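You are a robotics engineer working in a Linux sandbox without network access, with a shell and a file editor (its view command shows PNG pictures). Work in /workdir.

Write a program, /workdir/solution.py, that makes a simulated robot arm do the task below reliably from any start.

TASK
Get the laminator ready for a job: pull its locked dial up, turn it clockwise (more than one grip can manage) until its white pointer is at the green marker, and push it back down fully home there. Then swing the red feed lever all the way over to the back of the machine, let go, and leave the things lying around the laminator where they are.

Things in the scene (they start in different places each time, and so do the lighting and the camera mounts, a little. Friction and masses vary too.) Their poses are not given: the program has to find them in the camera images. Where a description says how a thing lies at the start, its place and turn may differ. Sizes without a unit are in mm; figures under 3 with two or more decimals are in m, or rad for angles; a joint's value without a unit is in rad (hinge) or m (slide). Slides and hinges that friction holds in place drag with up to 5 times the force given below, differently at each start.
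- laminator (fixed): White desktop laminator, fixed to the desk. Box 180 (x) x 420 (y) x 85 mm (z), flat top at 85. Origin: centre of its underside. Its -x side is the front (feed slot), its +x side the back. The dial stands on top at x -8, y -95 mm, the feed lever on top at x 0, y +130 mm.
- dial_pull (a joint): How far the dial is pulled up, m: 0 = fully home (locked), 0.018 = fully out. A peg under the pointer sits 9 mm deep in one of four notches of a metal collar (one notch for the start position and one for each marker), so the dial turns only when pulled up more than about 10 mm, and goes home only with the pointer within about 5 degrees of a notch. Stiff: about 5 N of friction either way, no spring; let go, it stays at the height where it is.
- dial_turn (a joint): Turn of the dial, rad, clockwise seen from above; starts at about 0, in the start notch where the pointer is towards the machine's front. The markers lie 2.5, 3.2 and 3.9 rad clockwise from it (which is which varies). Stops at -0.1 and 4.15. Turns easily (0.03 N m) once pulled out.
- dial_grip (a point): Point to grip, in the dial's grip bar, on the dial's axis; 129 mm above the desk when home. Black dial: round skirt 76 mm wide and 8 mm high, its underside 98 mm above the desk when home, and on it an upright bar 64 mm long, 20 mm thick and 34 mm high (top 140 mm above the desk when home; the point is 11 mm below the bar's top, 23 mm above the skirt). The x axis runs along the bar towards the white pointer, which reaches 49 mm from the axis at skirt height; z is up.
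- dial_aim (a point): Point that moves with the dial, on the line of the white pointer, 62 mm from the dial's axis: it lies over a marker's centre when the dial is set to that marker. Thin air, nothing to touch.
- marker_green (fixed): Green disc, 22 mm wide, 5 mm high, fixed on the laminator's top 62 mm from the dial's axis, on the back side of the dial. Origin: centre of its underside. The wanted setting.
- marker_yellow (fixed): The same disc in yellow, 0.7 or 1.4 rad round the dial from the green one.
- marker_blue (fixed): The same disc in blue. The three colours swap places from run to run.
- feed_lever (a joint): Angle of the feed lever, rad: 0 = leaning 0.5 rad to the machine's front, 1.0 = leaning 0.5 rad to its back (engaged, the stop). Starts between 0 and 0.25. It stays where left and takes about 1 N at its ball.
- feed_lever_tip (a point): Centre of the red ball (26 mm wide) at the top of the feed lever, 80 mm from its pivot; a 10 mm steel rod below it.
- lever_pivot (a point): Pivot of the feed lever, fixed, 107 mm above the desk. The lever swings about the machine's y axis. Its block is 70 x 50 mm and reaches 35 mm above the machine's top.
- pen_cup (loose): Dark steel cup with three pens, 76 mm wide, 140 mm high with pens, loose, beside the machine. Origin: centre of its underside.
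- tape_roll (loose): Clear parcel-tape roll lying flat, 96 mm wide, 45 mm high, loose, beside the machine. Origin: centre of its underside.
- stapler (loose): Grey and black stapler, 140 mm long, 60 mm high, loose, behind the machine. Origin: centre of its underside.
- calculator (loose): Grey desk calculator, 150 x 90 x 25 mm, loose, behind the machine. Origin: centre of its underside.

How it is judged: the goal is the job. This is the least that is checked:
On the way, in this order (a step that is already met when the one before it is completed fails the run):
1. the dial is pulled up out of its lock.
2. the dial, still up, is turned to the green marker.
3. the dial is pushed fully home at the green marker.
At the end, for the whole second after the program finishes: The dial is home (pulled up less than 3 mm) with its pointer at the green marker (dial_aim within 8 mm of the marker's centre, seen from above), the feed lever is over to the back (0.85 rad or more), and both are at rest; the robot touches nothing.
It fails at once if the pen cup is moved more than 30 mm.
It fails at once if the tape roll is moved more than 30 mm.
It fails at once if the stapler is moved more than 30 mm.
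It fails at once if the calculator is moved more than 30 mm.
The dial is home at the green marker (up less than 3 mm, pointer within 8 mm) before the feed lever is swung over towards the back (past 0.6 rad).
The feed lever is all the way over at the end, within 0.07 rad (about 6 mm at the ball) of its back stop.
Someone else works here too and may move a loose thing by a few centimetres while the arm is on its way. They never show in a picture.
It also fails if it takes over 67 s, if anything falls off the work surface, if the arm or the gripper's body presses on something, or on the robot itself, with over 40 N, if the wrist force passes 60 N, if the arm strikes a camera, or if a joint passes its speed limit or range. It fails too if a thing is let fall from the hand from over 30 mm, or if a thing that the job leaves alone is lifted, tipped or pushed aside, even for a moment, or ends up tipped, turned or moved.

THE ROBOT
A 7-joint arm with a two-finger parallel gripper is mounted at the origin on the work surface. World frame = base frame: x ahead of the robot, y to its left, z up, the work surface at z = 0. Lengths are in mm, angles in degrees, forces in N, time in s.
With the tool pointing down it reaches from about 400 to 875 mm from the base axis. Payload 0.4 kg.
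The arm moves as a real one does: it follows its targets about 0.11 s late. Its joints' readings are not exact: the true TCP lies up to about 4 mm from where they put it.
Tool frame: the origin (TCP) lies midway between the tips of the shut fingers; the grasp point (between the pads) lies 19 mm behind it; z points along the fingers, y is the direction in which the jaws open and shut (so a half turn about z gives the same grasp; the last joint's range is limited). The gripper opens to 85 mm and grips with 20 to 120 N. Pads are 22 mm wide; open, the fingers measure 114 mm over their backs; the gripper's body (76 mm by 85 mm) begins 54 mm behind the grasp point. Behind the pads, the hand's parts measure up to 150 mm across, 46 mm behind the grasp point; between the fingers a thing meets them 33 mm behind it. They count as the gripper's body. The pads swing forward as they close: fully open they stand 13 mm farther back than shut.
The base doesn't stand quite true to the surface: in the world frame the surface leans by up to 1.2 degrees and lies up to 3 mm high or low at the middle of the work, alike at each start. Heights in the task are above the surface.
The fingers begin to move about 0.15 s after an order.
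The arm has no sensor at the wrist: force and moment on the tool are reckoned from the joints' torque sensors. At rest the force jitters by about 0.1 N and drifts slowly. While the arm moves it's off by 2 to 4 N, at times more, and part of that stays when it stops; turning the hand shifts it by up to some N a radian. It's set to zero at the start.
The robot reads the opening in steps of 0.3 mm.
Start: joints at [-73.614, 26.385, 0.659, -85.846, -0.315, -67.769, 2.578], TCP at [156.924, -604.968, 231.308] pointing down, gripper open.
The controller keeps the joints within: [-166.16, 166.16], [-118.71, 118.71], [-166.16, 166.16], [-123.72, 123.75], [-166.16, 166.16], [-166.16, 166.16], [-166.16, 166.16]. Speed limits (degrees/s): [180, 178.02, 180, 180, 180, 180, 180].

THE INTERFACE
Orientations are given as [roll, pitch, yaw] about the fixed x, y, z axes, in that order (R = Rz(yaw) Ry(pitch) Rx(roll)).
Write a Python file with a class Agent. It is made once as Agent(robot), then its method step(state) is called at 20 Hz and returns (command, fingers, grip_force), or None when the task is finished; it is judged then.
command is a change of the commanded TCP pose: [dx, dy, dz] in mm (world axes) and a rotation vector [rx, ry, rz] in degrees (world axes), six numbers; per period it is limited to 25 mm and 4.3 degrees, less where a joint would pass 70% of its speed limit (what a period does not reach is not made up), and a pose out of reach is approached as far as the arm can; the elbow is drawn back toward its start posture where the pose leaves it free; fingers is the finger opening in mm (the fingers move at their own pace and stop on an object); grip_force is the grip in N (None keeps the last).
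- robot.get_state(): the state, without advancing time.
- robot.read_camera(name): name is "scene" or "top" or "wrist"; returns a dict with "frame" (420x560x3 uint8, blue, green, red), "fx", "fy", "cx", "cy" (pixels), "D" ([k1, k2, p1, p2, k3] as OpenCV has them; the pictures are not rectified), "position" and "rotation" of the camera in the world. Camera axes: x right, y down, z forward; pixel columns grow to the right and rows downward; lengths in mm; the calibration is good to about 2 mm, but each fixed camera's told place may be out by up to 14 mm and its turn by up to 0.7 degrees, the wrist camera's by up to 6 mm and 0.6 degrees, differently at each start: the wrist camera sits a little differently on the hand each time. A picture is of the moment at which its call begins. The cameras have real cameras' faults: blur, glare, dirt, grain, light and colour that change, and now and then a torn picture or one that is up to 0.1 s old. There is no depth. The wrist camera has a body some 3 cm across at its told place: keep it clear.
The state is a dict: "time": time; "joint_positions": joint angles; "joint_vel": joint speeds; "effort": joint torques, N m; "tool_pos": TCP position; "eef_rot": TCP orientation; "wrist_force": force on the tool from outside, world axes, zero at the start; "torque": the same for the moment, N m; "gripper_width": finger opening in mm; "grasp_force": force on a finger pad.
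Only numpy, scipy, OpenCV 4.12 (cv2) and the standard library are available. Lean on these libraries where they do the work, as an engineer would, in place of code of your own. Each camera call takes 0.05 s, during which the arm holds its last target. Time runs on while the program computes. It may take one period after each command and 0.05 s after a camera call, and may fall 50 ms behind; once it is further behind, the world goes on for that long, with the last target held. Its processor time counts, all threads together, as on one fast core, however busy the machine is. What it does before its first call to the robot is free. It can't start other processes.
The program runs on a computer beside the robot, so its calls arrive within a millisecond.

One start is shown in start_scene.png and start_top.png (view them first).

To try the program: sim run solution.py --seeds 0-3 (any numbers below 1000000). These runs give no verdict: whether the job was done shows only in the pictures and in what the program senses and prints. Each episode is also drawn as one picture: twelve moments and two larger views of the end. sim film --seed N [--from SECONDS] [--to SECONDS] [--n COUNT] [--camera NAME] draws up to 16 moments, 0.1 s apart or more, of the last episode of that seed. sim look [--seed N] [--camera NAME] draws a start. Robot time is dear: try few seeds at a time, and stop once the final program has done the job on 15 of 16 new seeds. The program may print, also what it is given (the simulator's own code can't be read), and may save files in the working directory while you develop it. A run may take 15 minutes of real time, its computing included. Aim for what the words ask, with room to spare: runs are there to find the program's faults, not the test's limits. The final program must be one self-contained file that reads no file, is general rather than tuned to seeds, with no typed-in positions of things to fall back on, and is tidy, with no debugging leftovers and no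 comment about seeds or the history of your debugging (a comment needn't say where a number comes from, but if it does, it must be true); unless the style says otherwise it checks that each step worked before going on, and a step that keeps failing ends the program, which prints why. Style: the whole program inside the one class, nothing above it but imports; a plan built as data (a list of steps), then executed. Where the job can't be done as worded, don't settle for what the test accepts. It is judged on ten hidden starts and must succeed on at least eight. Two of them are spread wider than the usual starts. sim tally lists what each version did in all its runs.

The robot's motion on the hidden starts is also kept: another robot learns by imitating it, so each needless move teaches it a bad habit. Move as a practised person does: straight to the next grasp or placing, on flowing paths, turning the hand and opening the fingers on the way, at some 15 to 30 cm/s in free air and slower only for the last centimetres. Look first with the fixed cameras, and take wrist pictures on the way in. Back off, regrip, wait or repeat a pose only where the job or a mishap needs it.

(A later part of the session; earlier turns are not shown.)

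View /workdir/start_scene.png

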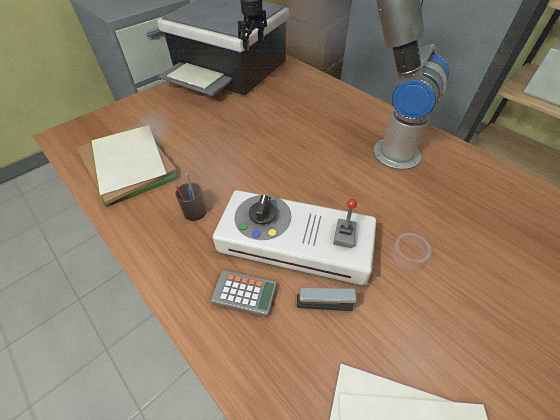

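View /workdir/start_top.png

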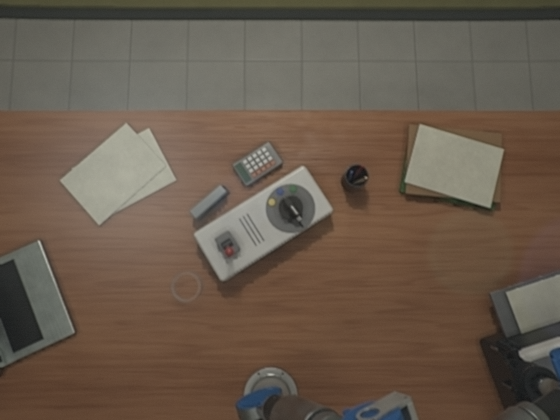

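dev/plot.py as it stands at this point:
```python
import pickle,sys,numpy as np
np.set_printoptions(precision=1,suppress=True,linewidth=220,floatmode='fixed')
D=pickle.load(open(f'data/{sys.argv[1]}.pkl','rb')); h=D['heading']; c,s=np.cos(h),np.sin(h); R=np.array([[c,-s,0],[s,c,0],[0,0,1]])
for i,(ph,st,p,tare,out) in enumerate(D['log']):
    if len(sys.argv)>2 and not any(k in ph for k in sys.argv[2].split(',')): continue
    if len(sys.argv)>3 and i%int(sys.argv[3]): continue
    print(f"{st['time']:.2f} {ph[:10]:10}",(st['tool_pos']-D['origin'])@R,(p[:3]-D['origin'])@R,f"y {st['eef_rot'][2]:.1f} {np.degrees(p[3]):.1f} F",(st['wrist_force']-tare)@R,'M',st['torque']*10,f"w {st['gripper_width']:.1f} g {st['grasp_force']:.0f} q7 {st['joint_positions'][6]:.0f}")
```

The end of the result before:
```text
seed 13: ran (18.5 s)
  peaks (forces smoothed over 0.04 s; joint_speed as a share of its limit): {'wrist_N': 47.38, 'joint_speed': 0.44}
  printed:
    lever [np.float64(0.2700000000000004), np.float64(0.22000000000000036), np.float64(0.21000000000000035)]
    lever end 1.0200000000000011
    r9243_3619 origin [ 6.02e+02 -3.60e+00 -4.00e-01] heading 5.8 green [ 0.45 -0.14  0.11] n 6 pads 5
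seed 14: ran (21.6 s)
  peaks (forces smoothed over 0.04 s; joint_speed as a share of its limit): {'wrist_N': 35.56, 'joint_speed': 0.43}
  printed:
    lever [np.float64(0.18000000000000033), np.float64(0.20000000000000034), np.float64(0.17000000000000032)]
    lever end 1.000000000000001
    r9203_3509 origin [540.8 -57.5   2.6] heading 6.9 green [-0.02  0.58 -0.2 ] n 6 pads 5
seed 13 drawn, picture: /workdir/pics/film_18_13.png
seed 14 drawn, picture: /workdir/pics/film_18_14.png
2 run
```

```bash
cd /workdir; python3 dev/plot.py r9243_3619 grip,pull,push,swing; python3 dev/plot.py r9243_3619 turn,reach,leave 4
```

```bash
cd /workdir; python3 dev/plot.py r9203_3509 grip_,pull,push,swing;python3 dev/plot.py r9203_3509 turn,regrip 4
```

View /workdir/pics/film_18_14.png

```text
4.10 grip_dial  [  0.0  -1.3 122.9] [  0.0   0.0 117.3] y 5.8 5.8 F [0.0 0.0 0.0] M [-0.4  0.8  4.5] w 46.0 g 0 q7 3
4.15 grip_dial  [  0.1  -1.1 120.5] [  0.0   0.0 117.1] y 5.8 5.8 F [ 0.1  0.2 -0.8] M [-0.2 -0.3  4.4] w 46.0 g 0 q7 3
4.20 grip_dial  [  0.0  -0.9 119.0] [  0.0   0.0 117.1] y 5.8 5.8 F [-0.1  1.3  0.6] M [-0.4  1.7  3.0] w 46.0 g 0 q7 3
4.25 grip_dial  [ -0.1  -0.7 118.1] [  0.0   0.0 117.0] y 5.8 5.8 F [1.5 0.9 1.9] M [-0.4  3.3  3.5] w 46.0 g 0 q7 3
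4.30 grip_dial  [ -0.5  -0.6 117.7] [  0.0   0.0 117.0] y 5.8 5.8 F [1.5 0.4 1.5] M [-0.4  2.7  4.2] w 40.1 g 0 q7 2
4.35 grip_dial  [ -0.9  -0.5 117.4] [  0.0   0.0 117.0] y 5.8 5.8 F [1.5 0.2 1.6] M [-0.4  2.6  4.5] w 32.9 g 0 q7 2
4.40 grip_dial  [ -1.3  -0.4 117.2] [  0.0   0.0 117.0] y 5.8 5.8 F [2.3 0.5 1.5] M [-0.4  2.5  3.9] w 25.3 g 0 q7 2
4.45 pull       [ -1.5  -0.2 117.3] [  0.0   0.0 117.8] y 5.8 5.8 F [0.2 0.2 7.9] M [0.0 5.9 5.6] w 19.0 g 63 q7 2
4.50 pull       [ -1.5  -0.2 117.3] [  0.0   0.0 118.5] y 5.8 5.8 F [1.1 0.3 3.4] M [0.0 3.6 4.7] w 19.0 g 63 q7 2
4.55 pull       [ -1.5  -0.2 117.4] [  0.0   0.0 119.3] y 5.8 5.8 F [1.5 0.4 0.0] M [-0.1  2.2  4.4] w 19.0 g 62 q7 2
4.60 pull       [ -1.5  -0.2 117.4] [  0.0   0.0 120.0] y 5.8 5.8 F [ 1.6  0.5 -2.7] M [-0.5  1.9  4.2] w 19.0 g 62 q7 2
4.65 pull       [ -1.6  -0.2 117.5] [  0.0   0.0 120.8] y 5.8 5.8 F [ 2.3  0.1 -7.3] M [-0.9 -0.6  4.3] w 19.0 g 61 q7 2
4.70 pull       [ -1.6  -0.2 117.7] [  0.0   0.0 121.5] y 5.8 5.8 F [ 2.8  0.2 -8.3] M [-0.8 -2.0  4.2] w 19.0 g 61 q7 2
4.75 pull       [ -1.6  -0.2 118.3] [  0.0   0.0 122.3] y 5.8 5.8 F [ 1.9  0.2 -8.5] M [-0.8 -2.0  4.2] w 19.0 g 61 q7 1
4.80 pull       [ -1.5  -0.2 119.0] [  0.0   0.0 123.0] y 5.8 5.8 F [ 2.1 -0.1 -9.0] M [-0.8 -2.1  4.6] w 19.0 g 61 q7 1
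4.85 pull       [ -1.5  -0.2 119.6] [  0.0   0.0 123.8] y 5.8 5.8 F [ 2.3  0.8 -8.6] M [-0.8 -1.1  3.5] w 19.0 g 61 q7 1
4.90 pull       [ -1.5  -0.2 120.1] [  0.0   0.0 124.5] y 5.8 5.8 F [ 2.1  0.5 -8.7] M [-0.8 -0.9  3.7] w 19.0 g 61 q7 1
4.95 pull       [ -1.5  -0.3 120.7] [  0.0   0.0 125.3] y 5.8 5.8 F [ 2.1  0.4 -9.0] M [-0.7 -1.0  4.0] w 19.0 g 61 q7 1
5.00 pull       [ -1.5  -0.3 121.2] [  0.0   0.0 126.0] y 5.8 5.8 F [ 1.6  0.7 -8.8] M [-0.8 -0.5  3.6] w 19.0 g 61 q7 1
5.05 pull       [ -1.5  -0.3 121.7] [  0.0   0.0 126.8] y 5.8 5.8 F [ 1.3  0.5 -8.6] M [-0.9 -0.1  3.7] w 19.0 g 61 q7 1
5.10 pull       [ -1.4  -0.3 122.2] [  0.0   0.0 127.5] y 5.8 5.8 F [ 1.5 -0.0 -8.3] M [-1.0  0.5  4.6] w 19.0 g 61 q7 1
5.15 pull       [ -1.4  -0.3 122.8] [  0.0   0.0 128.3] y 5.8 5.8 F [ 1.6  0.4 -8.5] M [-1.0  0.7  3.9] w 19.0 g 61 q7 1
5.20 pull       [ -1.4  -0.3 123.7] [  0.0   0.0 129.0] y 5.8 5.8 F [ 0.8  0.4 -9.0] M [-0.9  0.7  4.2] w 19.0 g 61 q7 1
5.25 pull       [ -1.4  -0.3 125.0] [  0.0   0.0 129.8] y 5.8 5.8 F [-1.5  0.7 -8.9] M [-0.9  1.8  3.8] w 19.0 g 61 q7 0
5.30 pull       [ -1.4  -0.3 126.3] [  0.0   0.0 130.5] y 5.8 5.8 F [-1.1  0.8 -8.4] M [-0.8  3.5  3.7] w 19.0 g 61 q7 0
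5.35 pull       [ -1.3  -0.3 127.7] [  0.0   0.0 131.3] y 5.8 5.8 F [-1.1  1.0 -8.7] M [-0.8  3.8  3.3] w 19.0 g 61 q7 0
5.40 pull       [ -1.3  -0.3 128.9] [  0.0   0.0 132.0] y 5.8 5.8 F [-1.4  1.1 -8.8] M [-0.6  4.6  3.3] w 19.0 g 61 q7 0
5.45 pull       [ -1.3  -0.3 130.0] [  0.0   0.0 132.8] y 5.8 5.8 F [-2.1  0.6 -9.0] M [-0.6  5.2  4.3] w 19.0 g 61 q7 0
5.50 pull       [ -1.3  -0.3 131.0] [  0.0   0.0 133.5] y 5.8 5.8 F [-1.9  1.0 -9.1] M [-0.5  5.7  3.7] w 19.0 g 61 q7 0
5.55 pull       [ -1.3  -0.3 131.9] [  0.0   0.0 134.3] y 5.8 5.8 F [-1.9  0.2 -9.0] M [-0.7  6.7  5.0] w 19.0 g 61 q7 -0
5.60 pull       [ -1.2  -0.3 132.8] [  0.0   0.0 135.0] y 5.8 5.8 F [-2.4  0.2 -8.7] M [-0.6  7.9  5.1] w 19.0 g 61 q7 -0
5.65 pull       [ -1.2  -0.3 133.6] [  0.0   0.0 135.8] y 5.8 5.8 F [-2.7  0.8 -9.1] M [-0.5  8.1  4.2] w 19.0 g 61 q7 -0
5.70 pull       [ -1.2  -0.3 134.4] [  0.0   0.0 136.5] y 5.8 5.8 F [-2.6  1.0 -9.3] M [-0.5  8.4  3.9] w 19.0 g 61 q7 -0
5.75 pull       [ -1.2  -0.3 135.2] [  0.0   0.0 137.3] y 5.8 5.8 F [-2.6  0.7 -9.0] M [-0.6  9.6  4.3] w 19.0 g 61 q7 -0
5.80 pull       [ -1.2  -0.3 135.6] [  0.0   0.0 138.0] y 5.8 5.8 F [ -0.4   0.5 -17.7] M [-2.0  5.7  3.4] w 19.0 g 61 q7 -0
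5.85 pull       [ -1.3  -0.3 135.6] [  0.0   0.0 138.8] y 5.8 5.8 F [  1.4   0.3 -21.2] M [-2.5  2.2  3.2] w 19.0 g 60 q7 -1
5.90 pull       [ -1.3  -0.3 135.7] [  0.0   0.0 139.5] y 5.8 5.8 F [  2.6   0.1 -26.7] M [-3.2 -1.0  2.5] w 19.0 g 59 q7 -1
5.95 pull       [ -1.4  -0.3 135.8] [  0.0   0.0 140.3] y 5.8 5.8 F [  4.2  -0.4 -32.5] M [-4.0 -4.8  2.4] w 19.0 g 58 q7 -1
6.00 pull       [ -1.5  -0.3 135.8] [  0.1  -0.0 140.0] y 5.8 5.8 F [  5.9  -0.9 -36.7] M [-4.6 -7.8  2.5] w 19.0 g 59 q7 -1
6.05 pull       [ -1.5  -0.2 135.9] [  0.1  -0.0 138.8] y 5.8 5.8 F [  8.0  -1.5 -41.1] M [ -5.3 -11.1   2.5] w 18.7 g 59 q7 -1
6.10 pull       [ -1.6  -0.2 136.0] [  0.2  -0.0 137.3] y 5.8 5.8 F [  9.2  -1.4 -44.3] M [ -5.7 -14.1   2.0] w 18.7 g 59 q7 -1
6.15 pull       [ -1.6  -0.2 136.0] [  0.3  -0.1 135.8] y 5.8 5.8 F [ 10.8  -1.7 -46.6] M [ -5.8 -17.5   2.0] w 18.7 g 59 q7 -1
6.20 pull       [ -1.6  -0.2 136.0] [  0.4  -0.1 135.0] y 5.8 5.8 F [  9.5  -1.0 -46.1] M [ -5.9 -14.5   1.1] w 18.7 g 59 q7 -1
6.25 pull       [ -1.5  -0.2 136.0] [  0.5  -0.1 134.7] y 5.8 5.8 F [  7.7  -0.8 -43.5] M [ -5.4 -10.6   1.4] w 18.7 g 59 q7 -1
6.30 pull       [ -1.5  -0.3 135.9] [  0.6  -0.1 134.5] y 5.8 5.8 F [  6.3  -0.0 -35.5] M [-3.9 -7.0  1.6] w 18.7 g 60 q7 -1
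6.35 pull       [ -1.4  -0.3 135.9] [  0.6  -0.1 134.4] y 5.8 5.8 F [  5.2  -0.0 -34.4] M [-4.2 -4.9  1.5] w 18.7 g 60 q7 -1
8.50 push       [  1.5   1.1 135.9] [  1.2   0.2 133.6] y -134.9 -137.4 F [  6.3   2.1 -32.6] M [-6.0 -7.0  0.2] w 18.7 g 61 q7 127
8.55 push       [  1.5   1.0 135.9] [  1.3   0.2 132.8] y -136.1 -137.5 F [  7.2   1.4 -33.1] M [-6.7 -7.7 -0.5] w 18.7 g 61 q7 128
8.60 push       [  1.5   1.0 135.9] [  1.3   0.2 132.1] y -136.8 -137.5 F [  6.5   1.6 -32.0] M [-7.4 -7.2  0.6] w 18.7 g 61 q7 129
8.65 push       [  1.6   1.0 135.8] [  1.3   0.2 131.3] y -137.1 -137.5 F [  3.8   1.7 -22.3] M [-5.2 -2.1 -0.6] w 18.7 g 62 q7 129
8.70 push       [  1.8   1.0 135.5] [  1.3   0.2 130.6] y -137.2 -137.5 F [-0.5  3.9 -7.4] M [-1.4  6.4 -0.6] w 18.7 g 64 q7 130
8.75 push       [  1.9   1.0 135.4] [  1.3   0.3 129.8] y -137.3 -137.5 F [-4.6  4.9  3.2] M [ 2.3 13.3 -1.3] w 18.7 g 65 q7 130
8.80 push       [  2.1   1.0 135.3] [  1.2   0.3 129.1] y -137.3 -137.5 F [-7.6  5.8  6.3] M [ 2.5 20.0 -1.2] w 18.7 g 65 q7 130
8.85 push       [  2.2   1.0 135.4] [  1.1   0.4 128.3] y -137.3 -137.5 F [-11.1   6.5   6.0] M [ 3.2 26.1 -0.6] w 18.7 g 64 q7 130
8.90 push       [  2.2   1.0 135.2] [  1.0   0.5 127.6] y -137.3 -137.5 F [-12.3   6.9   7.5] M [ 3.3 27.7 -0.1] w 18.7 g 64 q7 131
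8.95 push       [  2.2   1.0 134.9] [  0.8   0.5 126.8] y -137.3 -137.5 F [-10.4   6.5   7.3] M [ 2.9 26.2 -1.4] w 18.7 g 64 q7 131
9.00 push       [  2.2   1.0 134.4] [  0.7   0.6 126.1] y -137.3 -137.5 F [-10.2   7.0   7.5] M [ 3.0 26.0 -0.9] w 18.7 g 64 q7 131
9.05 push       [  2.2   1.0 133.7] [  0.6   0.7 125.3] y -137.3 -137.5 F [-9.5  7.4  7.0] M [ 2.4 26.0 -0.7] w 18.7 g 64 q7 131
9.10 push       [  2.2   1.0 133.0] [  0.5   0.8 124.6] y -137.3 -137.5 F [-10.1   7.9   7.2] M [ 2.5 25.5  0.9] w 18.7 g 64 q7 131
9.15 push       [  2.2   1.0 132.3] [  0.4   0.9 123.8] y -137.3 -137.5 F [-10.1   6.8   7.3] M [ 2.3 25.0 -0.2] w 18.7 g 64 q7 131
9.20 push       [  2.2   1.0 131.6] [  0.3   0.9 123.1] y -137.4 -137.5 F [-10.3   6.8   6.3] M [ 1.1 25.8  0.2] w 18.7 g 64 q7 131
9.25 push       [  2.1   1.0 130.9] [  0.2   1.0 122.3] y -137.4 -137.5 F [-9.9  6.5  6.1] M [ 0.9 25.7 -0.2] w 18.7 g 64 q7 132
9.30 push       [  2.1   1.1 130.1] [  0.0   1.1 121.6] y -137.4 -137.5 F [-10.1   5.8   6.3] M [ 0.9 25.1 -0.5] w 18.7 g 64 q7 132
9.35 push       [  2.1   1.1 129.4] [ -0.1   1.2 120.8] y -137.4 -137.5 F [-10.0   5.9   6.0] M [ 0.3 25.2 -0.3] w 18.7 g 64 q7 132
9.40 push       [  2.1   1.1 128.7] [ -0.2   1.2 120.1] y -137.4 -137.5 F [-9.5  6.1  5.7] M [-0.1 25.3 -0.3] w 18.7 g 64 q7 132
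9.45 push       [  2.1   1.1 128.0] [ -0.3   1.3 119.3] y -137.4 -137.5 F [-9.4  6.3  5.9] M [ 0.0 24.6  0.1] w 18.7 g 64 q7 132
9.50 push       [  2.1   1.1 127.3] [ -0.4   1.4 118.6] y -137.4 -137.5 F [-9.5  6.2  6.6] M [ 0.7 23.5  0.5] w 18.7 g 64 q7 132
9.55 push       [  2.0   1.1 126.6] [ -0.5   1.4 117.8] y -137.4 -137.5 F [-8.6  5.2  6.4] M [ 0.3 23.4 -1.3] w 18.7 g 64 q7 132
9.60 push       [  2.0   1.1 125.8] [ -0.6   1.5 117.1] y -137.4 -137.5 F [-8.6  6.0  6.8] M [ 0.5 22.9 -0.2] w 18.7 g 64 q7 132
9.65 push       [  2.0   1.1 125.1] [ -0.6   1.5 116.3] y -137.4 -137.5 F [-7.6  5.9  7.5] M [ 1.2 21.7 -1.0] w 18.7 g 64 q7 133
9.70 push       [  2.0   1.1 124.4] [ -0.7   1.6 115.6] y -137.4 -137.5 F [-7.5  5.6  7.8] M [ 1.2 21.1 -1.2] w 18.7 g 64 q7 133
9.75 push       [  2.0   1.1 123.7] [ -0.8   1.6 114.8] y -137.4 -137.5 F [-7.4  5.4  7.5] M [ 0.8 21.3 -1.5] w 18.7 g 64 q7 133
9.80 push       [  2.0   1.1 123.0] [ -0.9   1.7 114.1] y -137.4 -137.5 F [-7.0  5.3  8.0] M [ 1.2 20.5 -1.6] w 18.7 g 64 q7 133
9.85 push       [  2.0   1.1 122.2] [ -0.9   1.8 113.3] y -137.4 -137.5 F [-7.0  5.8  8.2] M [ 1.4 20.0 -0.7] w 18.7 g 64 q7 133
9.90 push       [  1.9   1.1 121.5] [ -1.0   1.8 112.6] y -137.4 -137.5 F [-6.5  5.7  8.4] M [ 1.5 19.6 -1.2] w 18.7 g 64 q7 133
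9.95 push       [  1.9   1.1 120.8] [ -1.1   1.9 111.8] y -137.4 -137.5 F [-6.9  6.0  8.0] M [ 1.0 19.9 -0.4] w 18.7 g 64 q7 133
10.00 push       [  1.9   1.1 120.0] [ -1.1   1.9 111.1] y -137.4 -137.5 F [-7.0  5.5  8.2] M [ 1.1 19.5 -0.7] w 18.7 g 64 q7 133
10.05 push       [  1.9   1.1 119.3] [ -1.2   2.0 110.3] y -137.4 -137.5 F [-7.5  5.6  7.8] M [ 0.7 19.6  0.1] w 18.7 g 64 q7 133
10.10 push       [  1.9   1.2 118.6] [ -1.3   2.0 109.8] y -137.4 -137.5 F [-7.1  5.3  7.7] M [ 0.2 19.8 -0.5] w 18.7 g 64 q7 133
10.15 push       [  1.9   1.2 117.8] [ -1.4   2.1 110.3] y -137.4 -137.5 F [-7.1  5.5  7.5] M [ 0.1 19.6 -0.1] w 18.7 g 64 q7 134
10.20 push       [  1.9   1.2 117.2] [ -1.4   2.2 111.8] y -137.4 -137.5 F [-8.1  6.4 12.2] M [ 0.3 21.5  0.7] w 18.7 g 65 q7 134
10.25 push       [  1.9   1.2 117.3] [ -1.5   2.2 113.3] y -137.4 -137.5 F [-8.1  6.1  8.4] M [-0.2 21.4  0.8] w 18.7 g 64 q7 134
10.30 push       [  1.8   1.2 117.3] [ -1.6   2.3 114.8] y -137.4 -137.5 F [-6.1  5.5  2.1] M [-1.9 17.3  1.2] w 18.7 g 64 q7 134
10.35 push       [  1.8   1.2 117.4] [ -1.6   2.3 116.1] y -137.4 -137.5 F [-3.4  4.5 -5.7] M [-3.9 11.8  1.5] w 18.7 g 62 q7 134
10.40 push       [  1.7   1.2 117.7] [ -1.6   2.3 116.7] y -137.4 -137.5 F [-1.9  3.6 -8.5] M [-4.4  7.3  1.6] w 18.7 g 62 q7 134
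14.00 swing      [-15.6 223.9 170.0] [-11.0 225.0 170.7] y 5.8 5.8 F [-1.0 -0.1  8.5] M [-3.6  0.8  3.1] w 24.6 g 20 q7 23
14.05 swing      [-15.5 223.9 170.1] [ -7.9 225.0 171.4] y 5.8 5.8 F [-1.3  1.2  1.6] M [-1.8  2.4  3.3] w 24.6 g 23 q7 23
14.10 swing      [-15.4 223.9 170.2] [ -4.7 225.0 172.0] y 5.8 5.8 F [-4.6  0.8  1.7] M [-2.9  7.8  3.9] w 24.6 g 23 q7 23
14.15 swing      [-13.7 223.9 170.6] [ -1.6 225.0 172.4] y 5.8 5.8 F [-4.4  0.8  2.5] M [-3.6  7.9  3.2] w 24.6 g 23 q7 23
14.20 swing      [-10.4 223.9 171.5] [  1.6 225.0 172.7] y 5.8 5.8 F [-4.2 -0.1  3.0] M [-4.3  7.9  4.2] w 24.6 g 23 q7 22
14.25 swing      [ -6.9 223.8 172.3] [  4.8 225.0 172.9] y 5.8 5.8 F [-5.1 -0.6  5.1] M [-4.4 10.3  4.9] w 24.6 g 23 q7 22
14.30 swing      [ -3.5 223.8 172.9] [  8.0 225.0 173.0] y 5.8 5.8 F [-5.5 -1.4  5.5] M [-4.4 10.1  5.9] w 24.6 g 23 q7 22
14.35 swing      [ -0.0 223.8 173.3] [ 11.2 225.0 172.9] y 5.8 5.8 F [-4.6  1.2  5.1] M [-4.2  9.0  1.8] w 24.6 g 23 q7 22
14.40 swing      [  3.3 223.8 173.6] [ 14.4 225.0 172.7] y 5.8 5.8 F [-3.2  1.3  5.7] M [-4.0  9.4  1.7] w 24.6 g 23 q7 22
14.45 swing      [  6.7 223.7 173.7] [ 17.6 225.0 172.4] y 5.8 5.8 F [-3.4  0.5  4.5] M [-4.1  7.3  2.6] w 24.6 g 23 q7 22
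14.50 swing      [ 10.0 223.7 173.7] [ 20.7 225.0 172.0] y 5.8 5.8 F [-3.5  1.0  4.1] M [-3.7  6.3  2.2] w 24.6 g 23 q7 22
14.55 swing      [ 13.3 223.7 173.6] [ 23.9 225.0 171.4] y 5.7 5.8 F [-1.7 -0.3  3.8] M [-4.3  5.9  3.7] w 24.6 g 23 q7 21
14.60 swing      [ 16.7 223.7 173.3] [ 27.0 225.0 170.7] y 5.7 5.8 F [-2.9 -1.3  3.2] M [-4.4  4.6  4.7] w 24.6 g 23 q7 21
14.65 swing      [ 20.2 223.7 172.9] [ 30.1 225.0 169.9] y 5.7 5.8 F [-2.7 -1.3  4.1] M [-5.0  5.4  4.3] w 24.6 g 23 q7 21
14.70 swing      [ 23.6 223.7 172.4] [ 33.2 225.0 168.9] y 5.7 5.8 F [-3.2 -2.0  4.6] M [-5.4  5.4  5.2] w 24.6 g 23 q7 21
14.75 swing      [ 26.9 223.7 171.7] [ 36.2 225.0 167.9] y 5.7 5.8 F [-3.7 -2.7  6.6] M [-6.1  7.9  6.2] w 24.6 g 23 q7 21
14.80 swing      [ 30.1 223.6 170.9] [ 36.9 225.0 167.6] y 5.7 5.8 F [-3.3 -2.1  7.6] M [-6.0  9.0  5.1] w 24.6 g 23 q7 21
14.85 swing      [ 33.3 223.6 170.0] [ 37.7 225.0 167.3] y 5.7 5.8 F [-3.4 -1.3  7.2] M [-5.9  7.9  3.8] w 24.6 g 23 q7 21
14.90 swing      [ 36.0 223.6 169.1] [ 38.4 225.0 167.0] y 5.7 5.8 F [-3.3  0.6  6.3] M [-5.1  4.2  1.4] w 24.6 g 23 q7 21
14.95 swing      [ 37.8 223.6 168.5] [ 39.2 225.0 166.7] y 5.7 5.8 F [-2.9  0.1  7.3] M [-5.2  4.9  2.2] w 24.6 g 23 q7 21
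15.00 swing      [ 38.7 223.6 168.1] [ 39.9 225.0 166.4] y 5.7 5.8 F [-3.7 -0.8  6.4] M [-5.3  4.8  3.6] w 24.6 g 23 q7 21
15.05 swing      [ 39.4 223.6 167.8] [ 40.6 225.0 166.0] y 5.7 5.8 F [-3.9  0.2  6.6] M [-5.4  5.9  1.7] w 24.6 g 23 q7 20
15.10 swing      [ 40.0 223.6 167.6] [ 41.3 225.0 165.7] y 5.7 5.8 F [-3.3 -0.3  6.6] M [-5.5  6.2  2.5] w 24.6 g 23 q7 20
15.15 swing      [ 40.7 223.6 167.3] [ 42.1 225.0 165.4] y 5.7 5.8 F [-3.2  0.1  6.2] M [-5.7  6.0  1.9] w 24.6 g 23 q7 20
15.20 swing      [ 41.4 223.6 167.0] [ 42.8 225.0 165.0] y 5.7 5.8 F [-2.8  0.5  5.5] M [-5.4  5.0  1.3] w 24.6 g 23 q7 20
15.25 swing      [ 42.1 223.6 166.7] [ 43.5 225.0 164.7] y 5.7 5.8 F [-2.0  1.4  6.2] M [-5.4  5.7  0.0] w 24.6 g 23 q7 20
15.30 swing      [ 42.8 223.6 166.4] [ 44.2 225.0 164.3] y 5.7 5.8 F [-1.7  0.3  5.8] M [-5.3  5.0  1.7] w 24.6 g 23 q7 20
15.35 swing      [ 43.6 223.5 166.0] [ 44.9 225.0 164.0] y 5.7 5.8 F [-2.4 -0.1  6.1] M [-5.5  5.4  2.1] w 24.6 g 23 q7 20
15.40 swing      [ 44.3 223.5 165.7] [ 45.7 225.0 163.6] y 5.7 5.8 F [-2.0  0.0  6.5] M [-5.5  6.0  2.1] w 24.6 g 23 q7 20
15.45 swing      [ 45.0 223.5 165.3] [ 46.4 225.0 163.2] y 5.7 5.8 F [-1.7 -0.3  6.5] M [-5.5  5.9  2.4] w 24.6 g 23 q7 20
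15.50 swing      [ 45.8 223.5 165.0] [ 47.1 225.0 162.8] y 5.7 5.8 F [-2.2  0.1  6.6] M [-5.5  5.9  2.0] w 24.6 g 23 q7 20
15.55 swing      [ 46.5 223.5 164.6] [ 47.8 225.0 162.4] y 5.7 5.8 F [-2.8 -1.2  6.3] M [-5.6  5.3  3.9] w 24.6 g 23 q7 20
15.60 swing      [ 47.2 223.5 164.2] [ 48.4 225.0 162.0] y 5.7 5.8 F [-2.6 -1.6  5.6] M [-5.6  4.5  4.3] w 24.6 g 23 q7 20
15.65 swing      [ 47.9 223.5 163.9] [ 49.1 225.0 161.6] y 5.7 5.8 F [-2.5 -1.6  5.6] M [-5.5  4.5  4.3] w 24.6 g 23 q7 20
15.70 swing      [ 48.6 223.5 163.5] [ 49.8 225.0 161.2] y 5.7 5.8 F [-2.7 -1.2  5.7] M [-5.7  4.2  3.6] w 24.6 g 23 q7 20
15.75 swing      [ 49.3 223.5 163.1] [ 50.5 225.0 160.8] y 5.7 5.8 F [-3.1 -0.8  7.1] M [-5.5  5.8  3.2] w 24.6 g 23 q7 20
15.80 swing      [ 49.3 223.5 163.0] [ 51.2 225.0 160.4] y 5.7 5.8 F [-5.7 -1.0 11.1] M [-6.6 11.7  3.1] w 24.6 g 24 q7 20
15.85 swing      [ 49.4 223.5 163.0] [ 51.8 225.0 159.9] y 5.7 5.8 F [-8.3 -0.8 14.2] M [-7.4 16.8  2.5] w 24.6 g 24 q7 19
15.90 swing      [ 49.4 223.5 162.9] [ 52.5 225.0 159.5] y 5.7 5.8 F [-10.8  -1.0  17.1] M [-8.2 21.9  2.6] w 24.6 g 24 q7 19
15.95 swing      [ 49.5 223.5 162.8] [ 53.2 225.0 159.0] y 5.7 5.8 F [-14.0  -0.8  19.5] M [-8.8 25.8  2.1] w 24.6 g 24 q7 19
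0.00 reach_dial [-503.3 -553.1  230.9] [-502.3 -552.0  230.7] y -75.5 -75.2 F [0.0 0.0 0.0] M [-0.0 -0.0 -0.1] w 85.5 g 0 q7 3
0.35 reach_dial [-500.5 -547.4  228.4] [-480.9 -528.9  230.4] y -74.0 -69.2 F [0.9 1.0 0.4] M [ 1.1  0.8 -2.9] w 85.1 g 0 q7 2
0.55 reach_dial [-475.5 -522.1  229.5] [-446.8 -492.3  230.4] y -67.5 -61.1 F [ 2.6 -0.1  1.1] M [ 1.5  0.8 -3.9] w 85.1 g 0 q7 -2
0.75 reach_dial [-439.2 -483.6  230.2] [-408.7 -451.2  230.4] y -59.5 -53.1 F [ 1.9 -0.8  0.1] M [ 0.3  0.2 -1.9] w 85.1 g 0 q7 -5
0.95 reach_dial [-400.7 -442.6  230.7] [-370.6 -410.2  230.4] y -51.5 -45.1 F [-0.4 -0.6 -0.6] M [-0.7 -0.6  0.8] w 85.1 g 0 q7 -7
1.15 reach_dial [-362.6 -401.6  230.8] [-332.5 -369.2  230.4] y -43.4 -37.1 F [ 1.5 -0.2  1.2] M [ 1.1  1.2 -1.4] w 85.1 g 0 q7 -10
1.35 reach_dial [-324.5 -360.6  231.0] [-294.4 -328.1  230.4] y -35.4 -29.0 F [ 0.8 -0.4 -0.1] M [-0.1 -0.1 -0.3] w 85.1 g 0 q7 -11
1.55 reach_dial [-286.4 -319.7  231.1] [-256.3 -287.1  230.4] y -27.4 -21.0 F [ 1.7 -1.1  1.4] M [ 0.9  1.9 -0.2] w 85.1 g 0 q7 -13
1.75 reach_dial [-248.3 -278.7  231.2] [-218.2 -246.1  230.4] y -19.4 -13.0 F [ 2.2 -3.4  0.1] M [-0.3 -0.4  3.1] w 85.1 g 0 q7 -14
1.95 reach_dial [-210.4 -237.6  231.4] [-180.1 -205.1  230.4] y -11.3 -5.0 F [ 2.6 -2.4  0.9] M [0.1 1.3 1.6] w 85.1 g 0 q7 -15
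2.15 reach_dial [-173.8 -195.9  233.3] [-141.9 -164.0  230.4] y -3.4 1.9 F [ 2.7 -3.2  0.5] M [-0.1  0.2  4.0] w 85.1 g 0 q7 -16
2.35 reach_dial [-135.8 -155.1  233.8] [-103.8 -123.0  230.4] y 2.7 4.9 F [ 2.0 -3.1  1.3] M [-0.3  2.2  4.4] w 85.1 g 0 q7 -15
2.55 reach_dial [ -97.7 -114.3  234.0] [-68.8 -85.3 230.4] y 4.9 5.0 F [ 4.3 -1.2  1.3] M [-0.1  1.6  1.8] w 85.1 g 0 q7 -11
2.80 reach_dial [-61.0 -74.7 233.6] [-36.4 -47.3 230.4] y 5.2 5.6 F [ 2.6 -4.4  2.0] M [-1.3  3.5  5.0] w 85.1 g 0 q7 -6
3.05 reach_dial [-28.2 -35.9 233.2] [ -4.9  -5.4 222.1] y 5.6 5.8 F [ 2.4 -2.6  1.8] M [-0.5  2.1  3.6] w 85.1 g 0 q7 -1
3.35 reach_dial [ -0.3   4.2 216.5] [  2.4   4.1 195.2] y 6.2 5.8 F [ 4.6 -1.1  1.7] M [0.5 2.3 3.4] w 85.1 g 0 q7 3
3.60 reach_dial [  2.5   1.6 185.7] [  0.1   0.7 158.7] y 5.7 5.8 F [ 5.2 -3.8  1.2] M [-0.3  0.5  5.7] w 85.1 g 0 q7 3
3.85 reach_dial [  1.4  -0.5 149.2] [  0.0   0.1 128.9] y 5.7 5.8 F [ 2.9 -2.7 -0.3] M [-0.0 -0.5  4.3] w 72.7 g 0 q7 3
4.05 reach_dial [ -0.0  -1.0 126.0] [  0.0   0.0 117.9] y 5.8 5.8 F [ 2.7 -1.8  0.3] M [-0.1  0.9  2.4] w 46.4 g 0 q7 3
6.45 turn       [ -1.4  -0.3 135.9] [  0.6  -0.1 134.3] y 5.7 4.1 F [  4.4   0.2 -32.6] M [-3.9 -2.5  1.6] w 18.7 g 60 q7 -1
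6.65 turn       [ -1.4  -0.2 135.9] [  0.7  -0.1 134.3] y 2.1 -6.3 F [  1.8  -0.8 -33.5] M [-3.9 -2.4  3.3] w 18.7 g 61 q7 2
6.85 turn       [ -1.3   0.1 135.9] [  0.7  -0.1 134.3] y -10.0 -22.3 F [  1.6  -1.7 -32.4] M [-3.7 -0.1  4.0] w 18.7 g 61 q7 13
7.05 turn       [ -1.2   0.5 135.9] [  0.7  -0.1 134.3] y -25.8 -38.3 F [  2.7  -1.3 -31.1] M [-3.3  1.5  0.6] w 18.7 g 61 q7 27
7.25 turn       [ -1.0   0.9 135.9] [  0.7  -0.1 134.3] y -41.8 -54.4 F [  0.0  -0.2 -30.5] M [-2.5  1.9  1.0] w 18.7 g 61 q7 41
7.45 turn       [ -0.6   1.3 135.9] [  0.7  -0.1 134.3] y -57.8 -70.4 F [  0.8   2.2 -30.8] M [-2.1  0.6 -1.8] w 18.7 g 61 q7 56
7.65 turn       [ -0.2   1.5 135.9] [  0.7  -0.1 134.3] y -73.8 -86.5 F [  2.1   2.7 -31.7] M [-2.5 -1.3 -2.4] w 18.7 g 61 q7 70
7.85 turn       [  0.3   1.6 135.9] [  0.7  -0.0 134.3] y -89.9 -102.5 F [  1.8   2.2 -32.7] M [-3.6 -3.1 -0.2] w 18.7 g 61 q7 85
8.05 turn       [  0.7   1.5 135.9] [  0.8  -0.0 134.3] y -105.9 -118.6 F [  4.2   1.5 -33.3] M [-4.6 -5.0 -1.8] w 18.7 g 61 q7 100
8.25 turn       [  1.2   1.3 135.9] [  0.9   0.1 134.3] y -121.7 -131.9 F [  5.6   2.4 -32.8] M [-4.3 -7.3 -0.5] w 18.7 g 61 q7 115
8.45 turn       [  1.5   1.1 135.9] [  1.2   0.1 134.3] y -133.2 -137.4 F [  7.6   2.5 -32.9] M [-6.1 -6.8 -0.6] w 18.7 g 61 q7 125
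10.45 reach_leve [  1.7   1.2 118.2] [ -1.6   2.3 117.0] y -137.4 -137.5 F [-2.3  3.8 -8.5] M [-4.6  8.2  2.2] w 18.7 g 62 q7 134
10.65 reach_leve [  2.0   1.7 120.1] [ -1.6   2.3 117.3] y -137.5 -137.5 F [2.3 5.2 0.1] M [ 0.1 -0.3 -1.6] w 24.9 g 0 q7 135
10.85 reach_leve [  0.9   2.9 121.5] [ -1.6   2.3 127.4] y -137.4 -137.5 F [ 3.1  6.5 -0.5] M [ 0.1 -0.2 -0.9] w 54.3 g 0 q7 135
11.05 reach_leve [ -3.8   2.2 131.7] [ -1.8   3.8 153.4] y -137.5 -136.9 F [ 0.9  6.4 -0.2] M [ 0.9 -0.7  0.4] w 59.9 g 0 q7 136
11.25 reach_leve [ -3.2   5.7 161.5] [ -3.6  24.7 186.5] y -135.6 -128.9 F [1.8 5.5 0.4] M [ 0.3 -0.8 -0.3] w 59.9 g 0 q7 135
11.45 reach_leve [ -4.9  27.9 193.8] [ -7.0  63.6 208.9] y -125.9 -113.4 F [0.6 5.6 0.1] M [-0.2 -0.1 -0.1] w 59.9 g 0 q7 129
11.65 reach_leve [ -5.7  68.2 215.7] [-10.6 103.4 217.2] y -110.2 -97.4 F [-1.1  3.8 -1.2] M [-1.3  0.5 -1.3] w 59.9 g 0 q7 118
11.90 reach_leve [ -8.7 114.7 222.4] [-11.5 163.3 220.9] y -93.7 -80.9 F [-0.2  3.8 -0.3] M [ 0.1  0.1 -3.0] w 59.9 g 0 q7 108
12.20 reach_leve [-11.2 176.2 225.1] [-12.4 210.9 220.1] y -75.0 -64.6 F [-1.1  5.4 -0.5] M [ 0.4  0.1 -2.0] w 59.9 g 0 q7 96
12.40 reach_leve [-11.9 212.7 227.8] [-14.3 228.8 219.9] y -61.2 -48.5 F [-0.7  4.8  1.8] M [ 3.0  1.4 -2.6] w 59.9 g 0 q7 87
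12.60 reach_leve [-13.0 229.6 228.0] [-14.2 226.0 219.9] y -44.9 -32.5 F [ 0.4  2.2 -0.2] M [ 0.5  0.2 -1.5] w 59.9 g 0 q7 73
12.80 reach_leve [-11.8 226.1 226.1] [-14.1 225.1 219.9] y -29.0 -16.5 F [-1.1  1.2  1.7] M [1.2 2.6 1.5] w 59.9 g 0 q7 57
13.00 reach_leve [-11.9 225.3 224.2] [-14.1 225.0 218.9] y -13.0 -1.9 F [1.0 1.7 0.4] M [0.1 1.0 0.6] w 59.9 g 0 q7 42
13.20 reach_leve [-12.1 225.2 222.3] [-14.1 225.0 204.9] y -0.1 5.2 F [-0.4  0.2  1.5] M [-0.2  2.3  4.0] w 59.9 g 0 q7 29
13.40 reach_leve [-10.7 225.8 210.1] [-14.1 225.0 181.5] y 5.2 5.8 F [1.0 0.9 1.8] M [-0.3  1.9  3.4] w 59.9 g 0 q7 24
13.60 reach_leve [-13.0 223.6 181.7] [-14.1 225.0 170.3] y 5.7 5.8 F [0.0 0.0 0.0] M [-0.3  0.1  6.1] w 59.9 g 0 q7 24
13.80 reach_leve [-14.0 224.2 171.0] [-14.1 225.0 169.9] y 5.8 5.8 F [0.8 2.7 1.2] M [-0.2  1.2  2.2] w 54.3 g 0 q7 23
16.00 leave      [ 49.6 223.5 162.8] [ 53.2 225.0 159.0] y 5.7 5.8 F [-14.3  -1.5  18.7] M [-9.6 26.7  3.2] w 24.6 g 24 q7 19
16.20 leave      [ 53.3 224.6 161.6] [ 53.2 225.0 159.0] y 5.8 5.8 F [1.3 2.6 1.1] M [ 0.3 -1.0  2.7] w 30.4 g 0 q7 19
16.40 leave      [ 53.2 225.3 159.4] [ 53.2 225.0 169.0] y 5.8 5.8 F [0.2 1.4 1.5] M [-0.3  1.3  4.1] w 59.2 g 0 q7 19
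16.60 leave      [ 52.1 224.5 168.5] [ 53.2 225.0 195.0] y 5.8 5.8 F [1.3 2.4 0.1] M [-0.1  0.3  2.6] w 59.9 g 0 q7 19
16.80 leave      [ 53.5 224.7 200.7] [ 53.2 225.0 218.8] y 5.8 5.8 F [ 1.3  3.6 -0.3] M [ 0.2 -1.9  0.8] w 59.9 g 0 q7 19
17.00 leave      [ 53.6 224.7 223.7] [ 53.2 225.0 228.9] y 5.8 5.8 F [0.8 0.6 1.6] M [-0.4  0.7  5.4] w 59.9 g 0 q7 18
```

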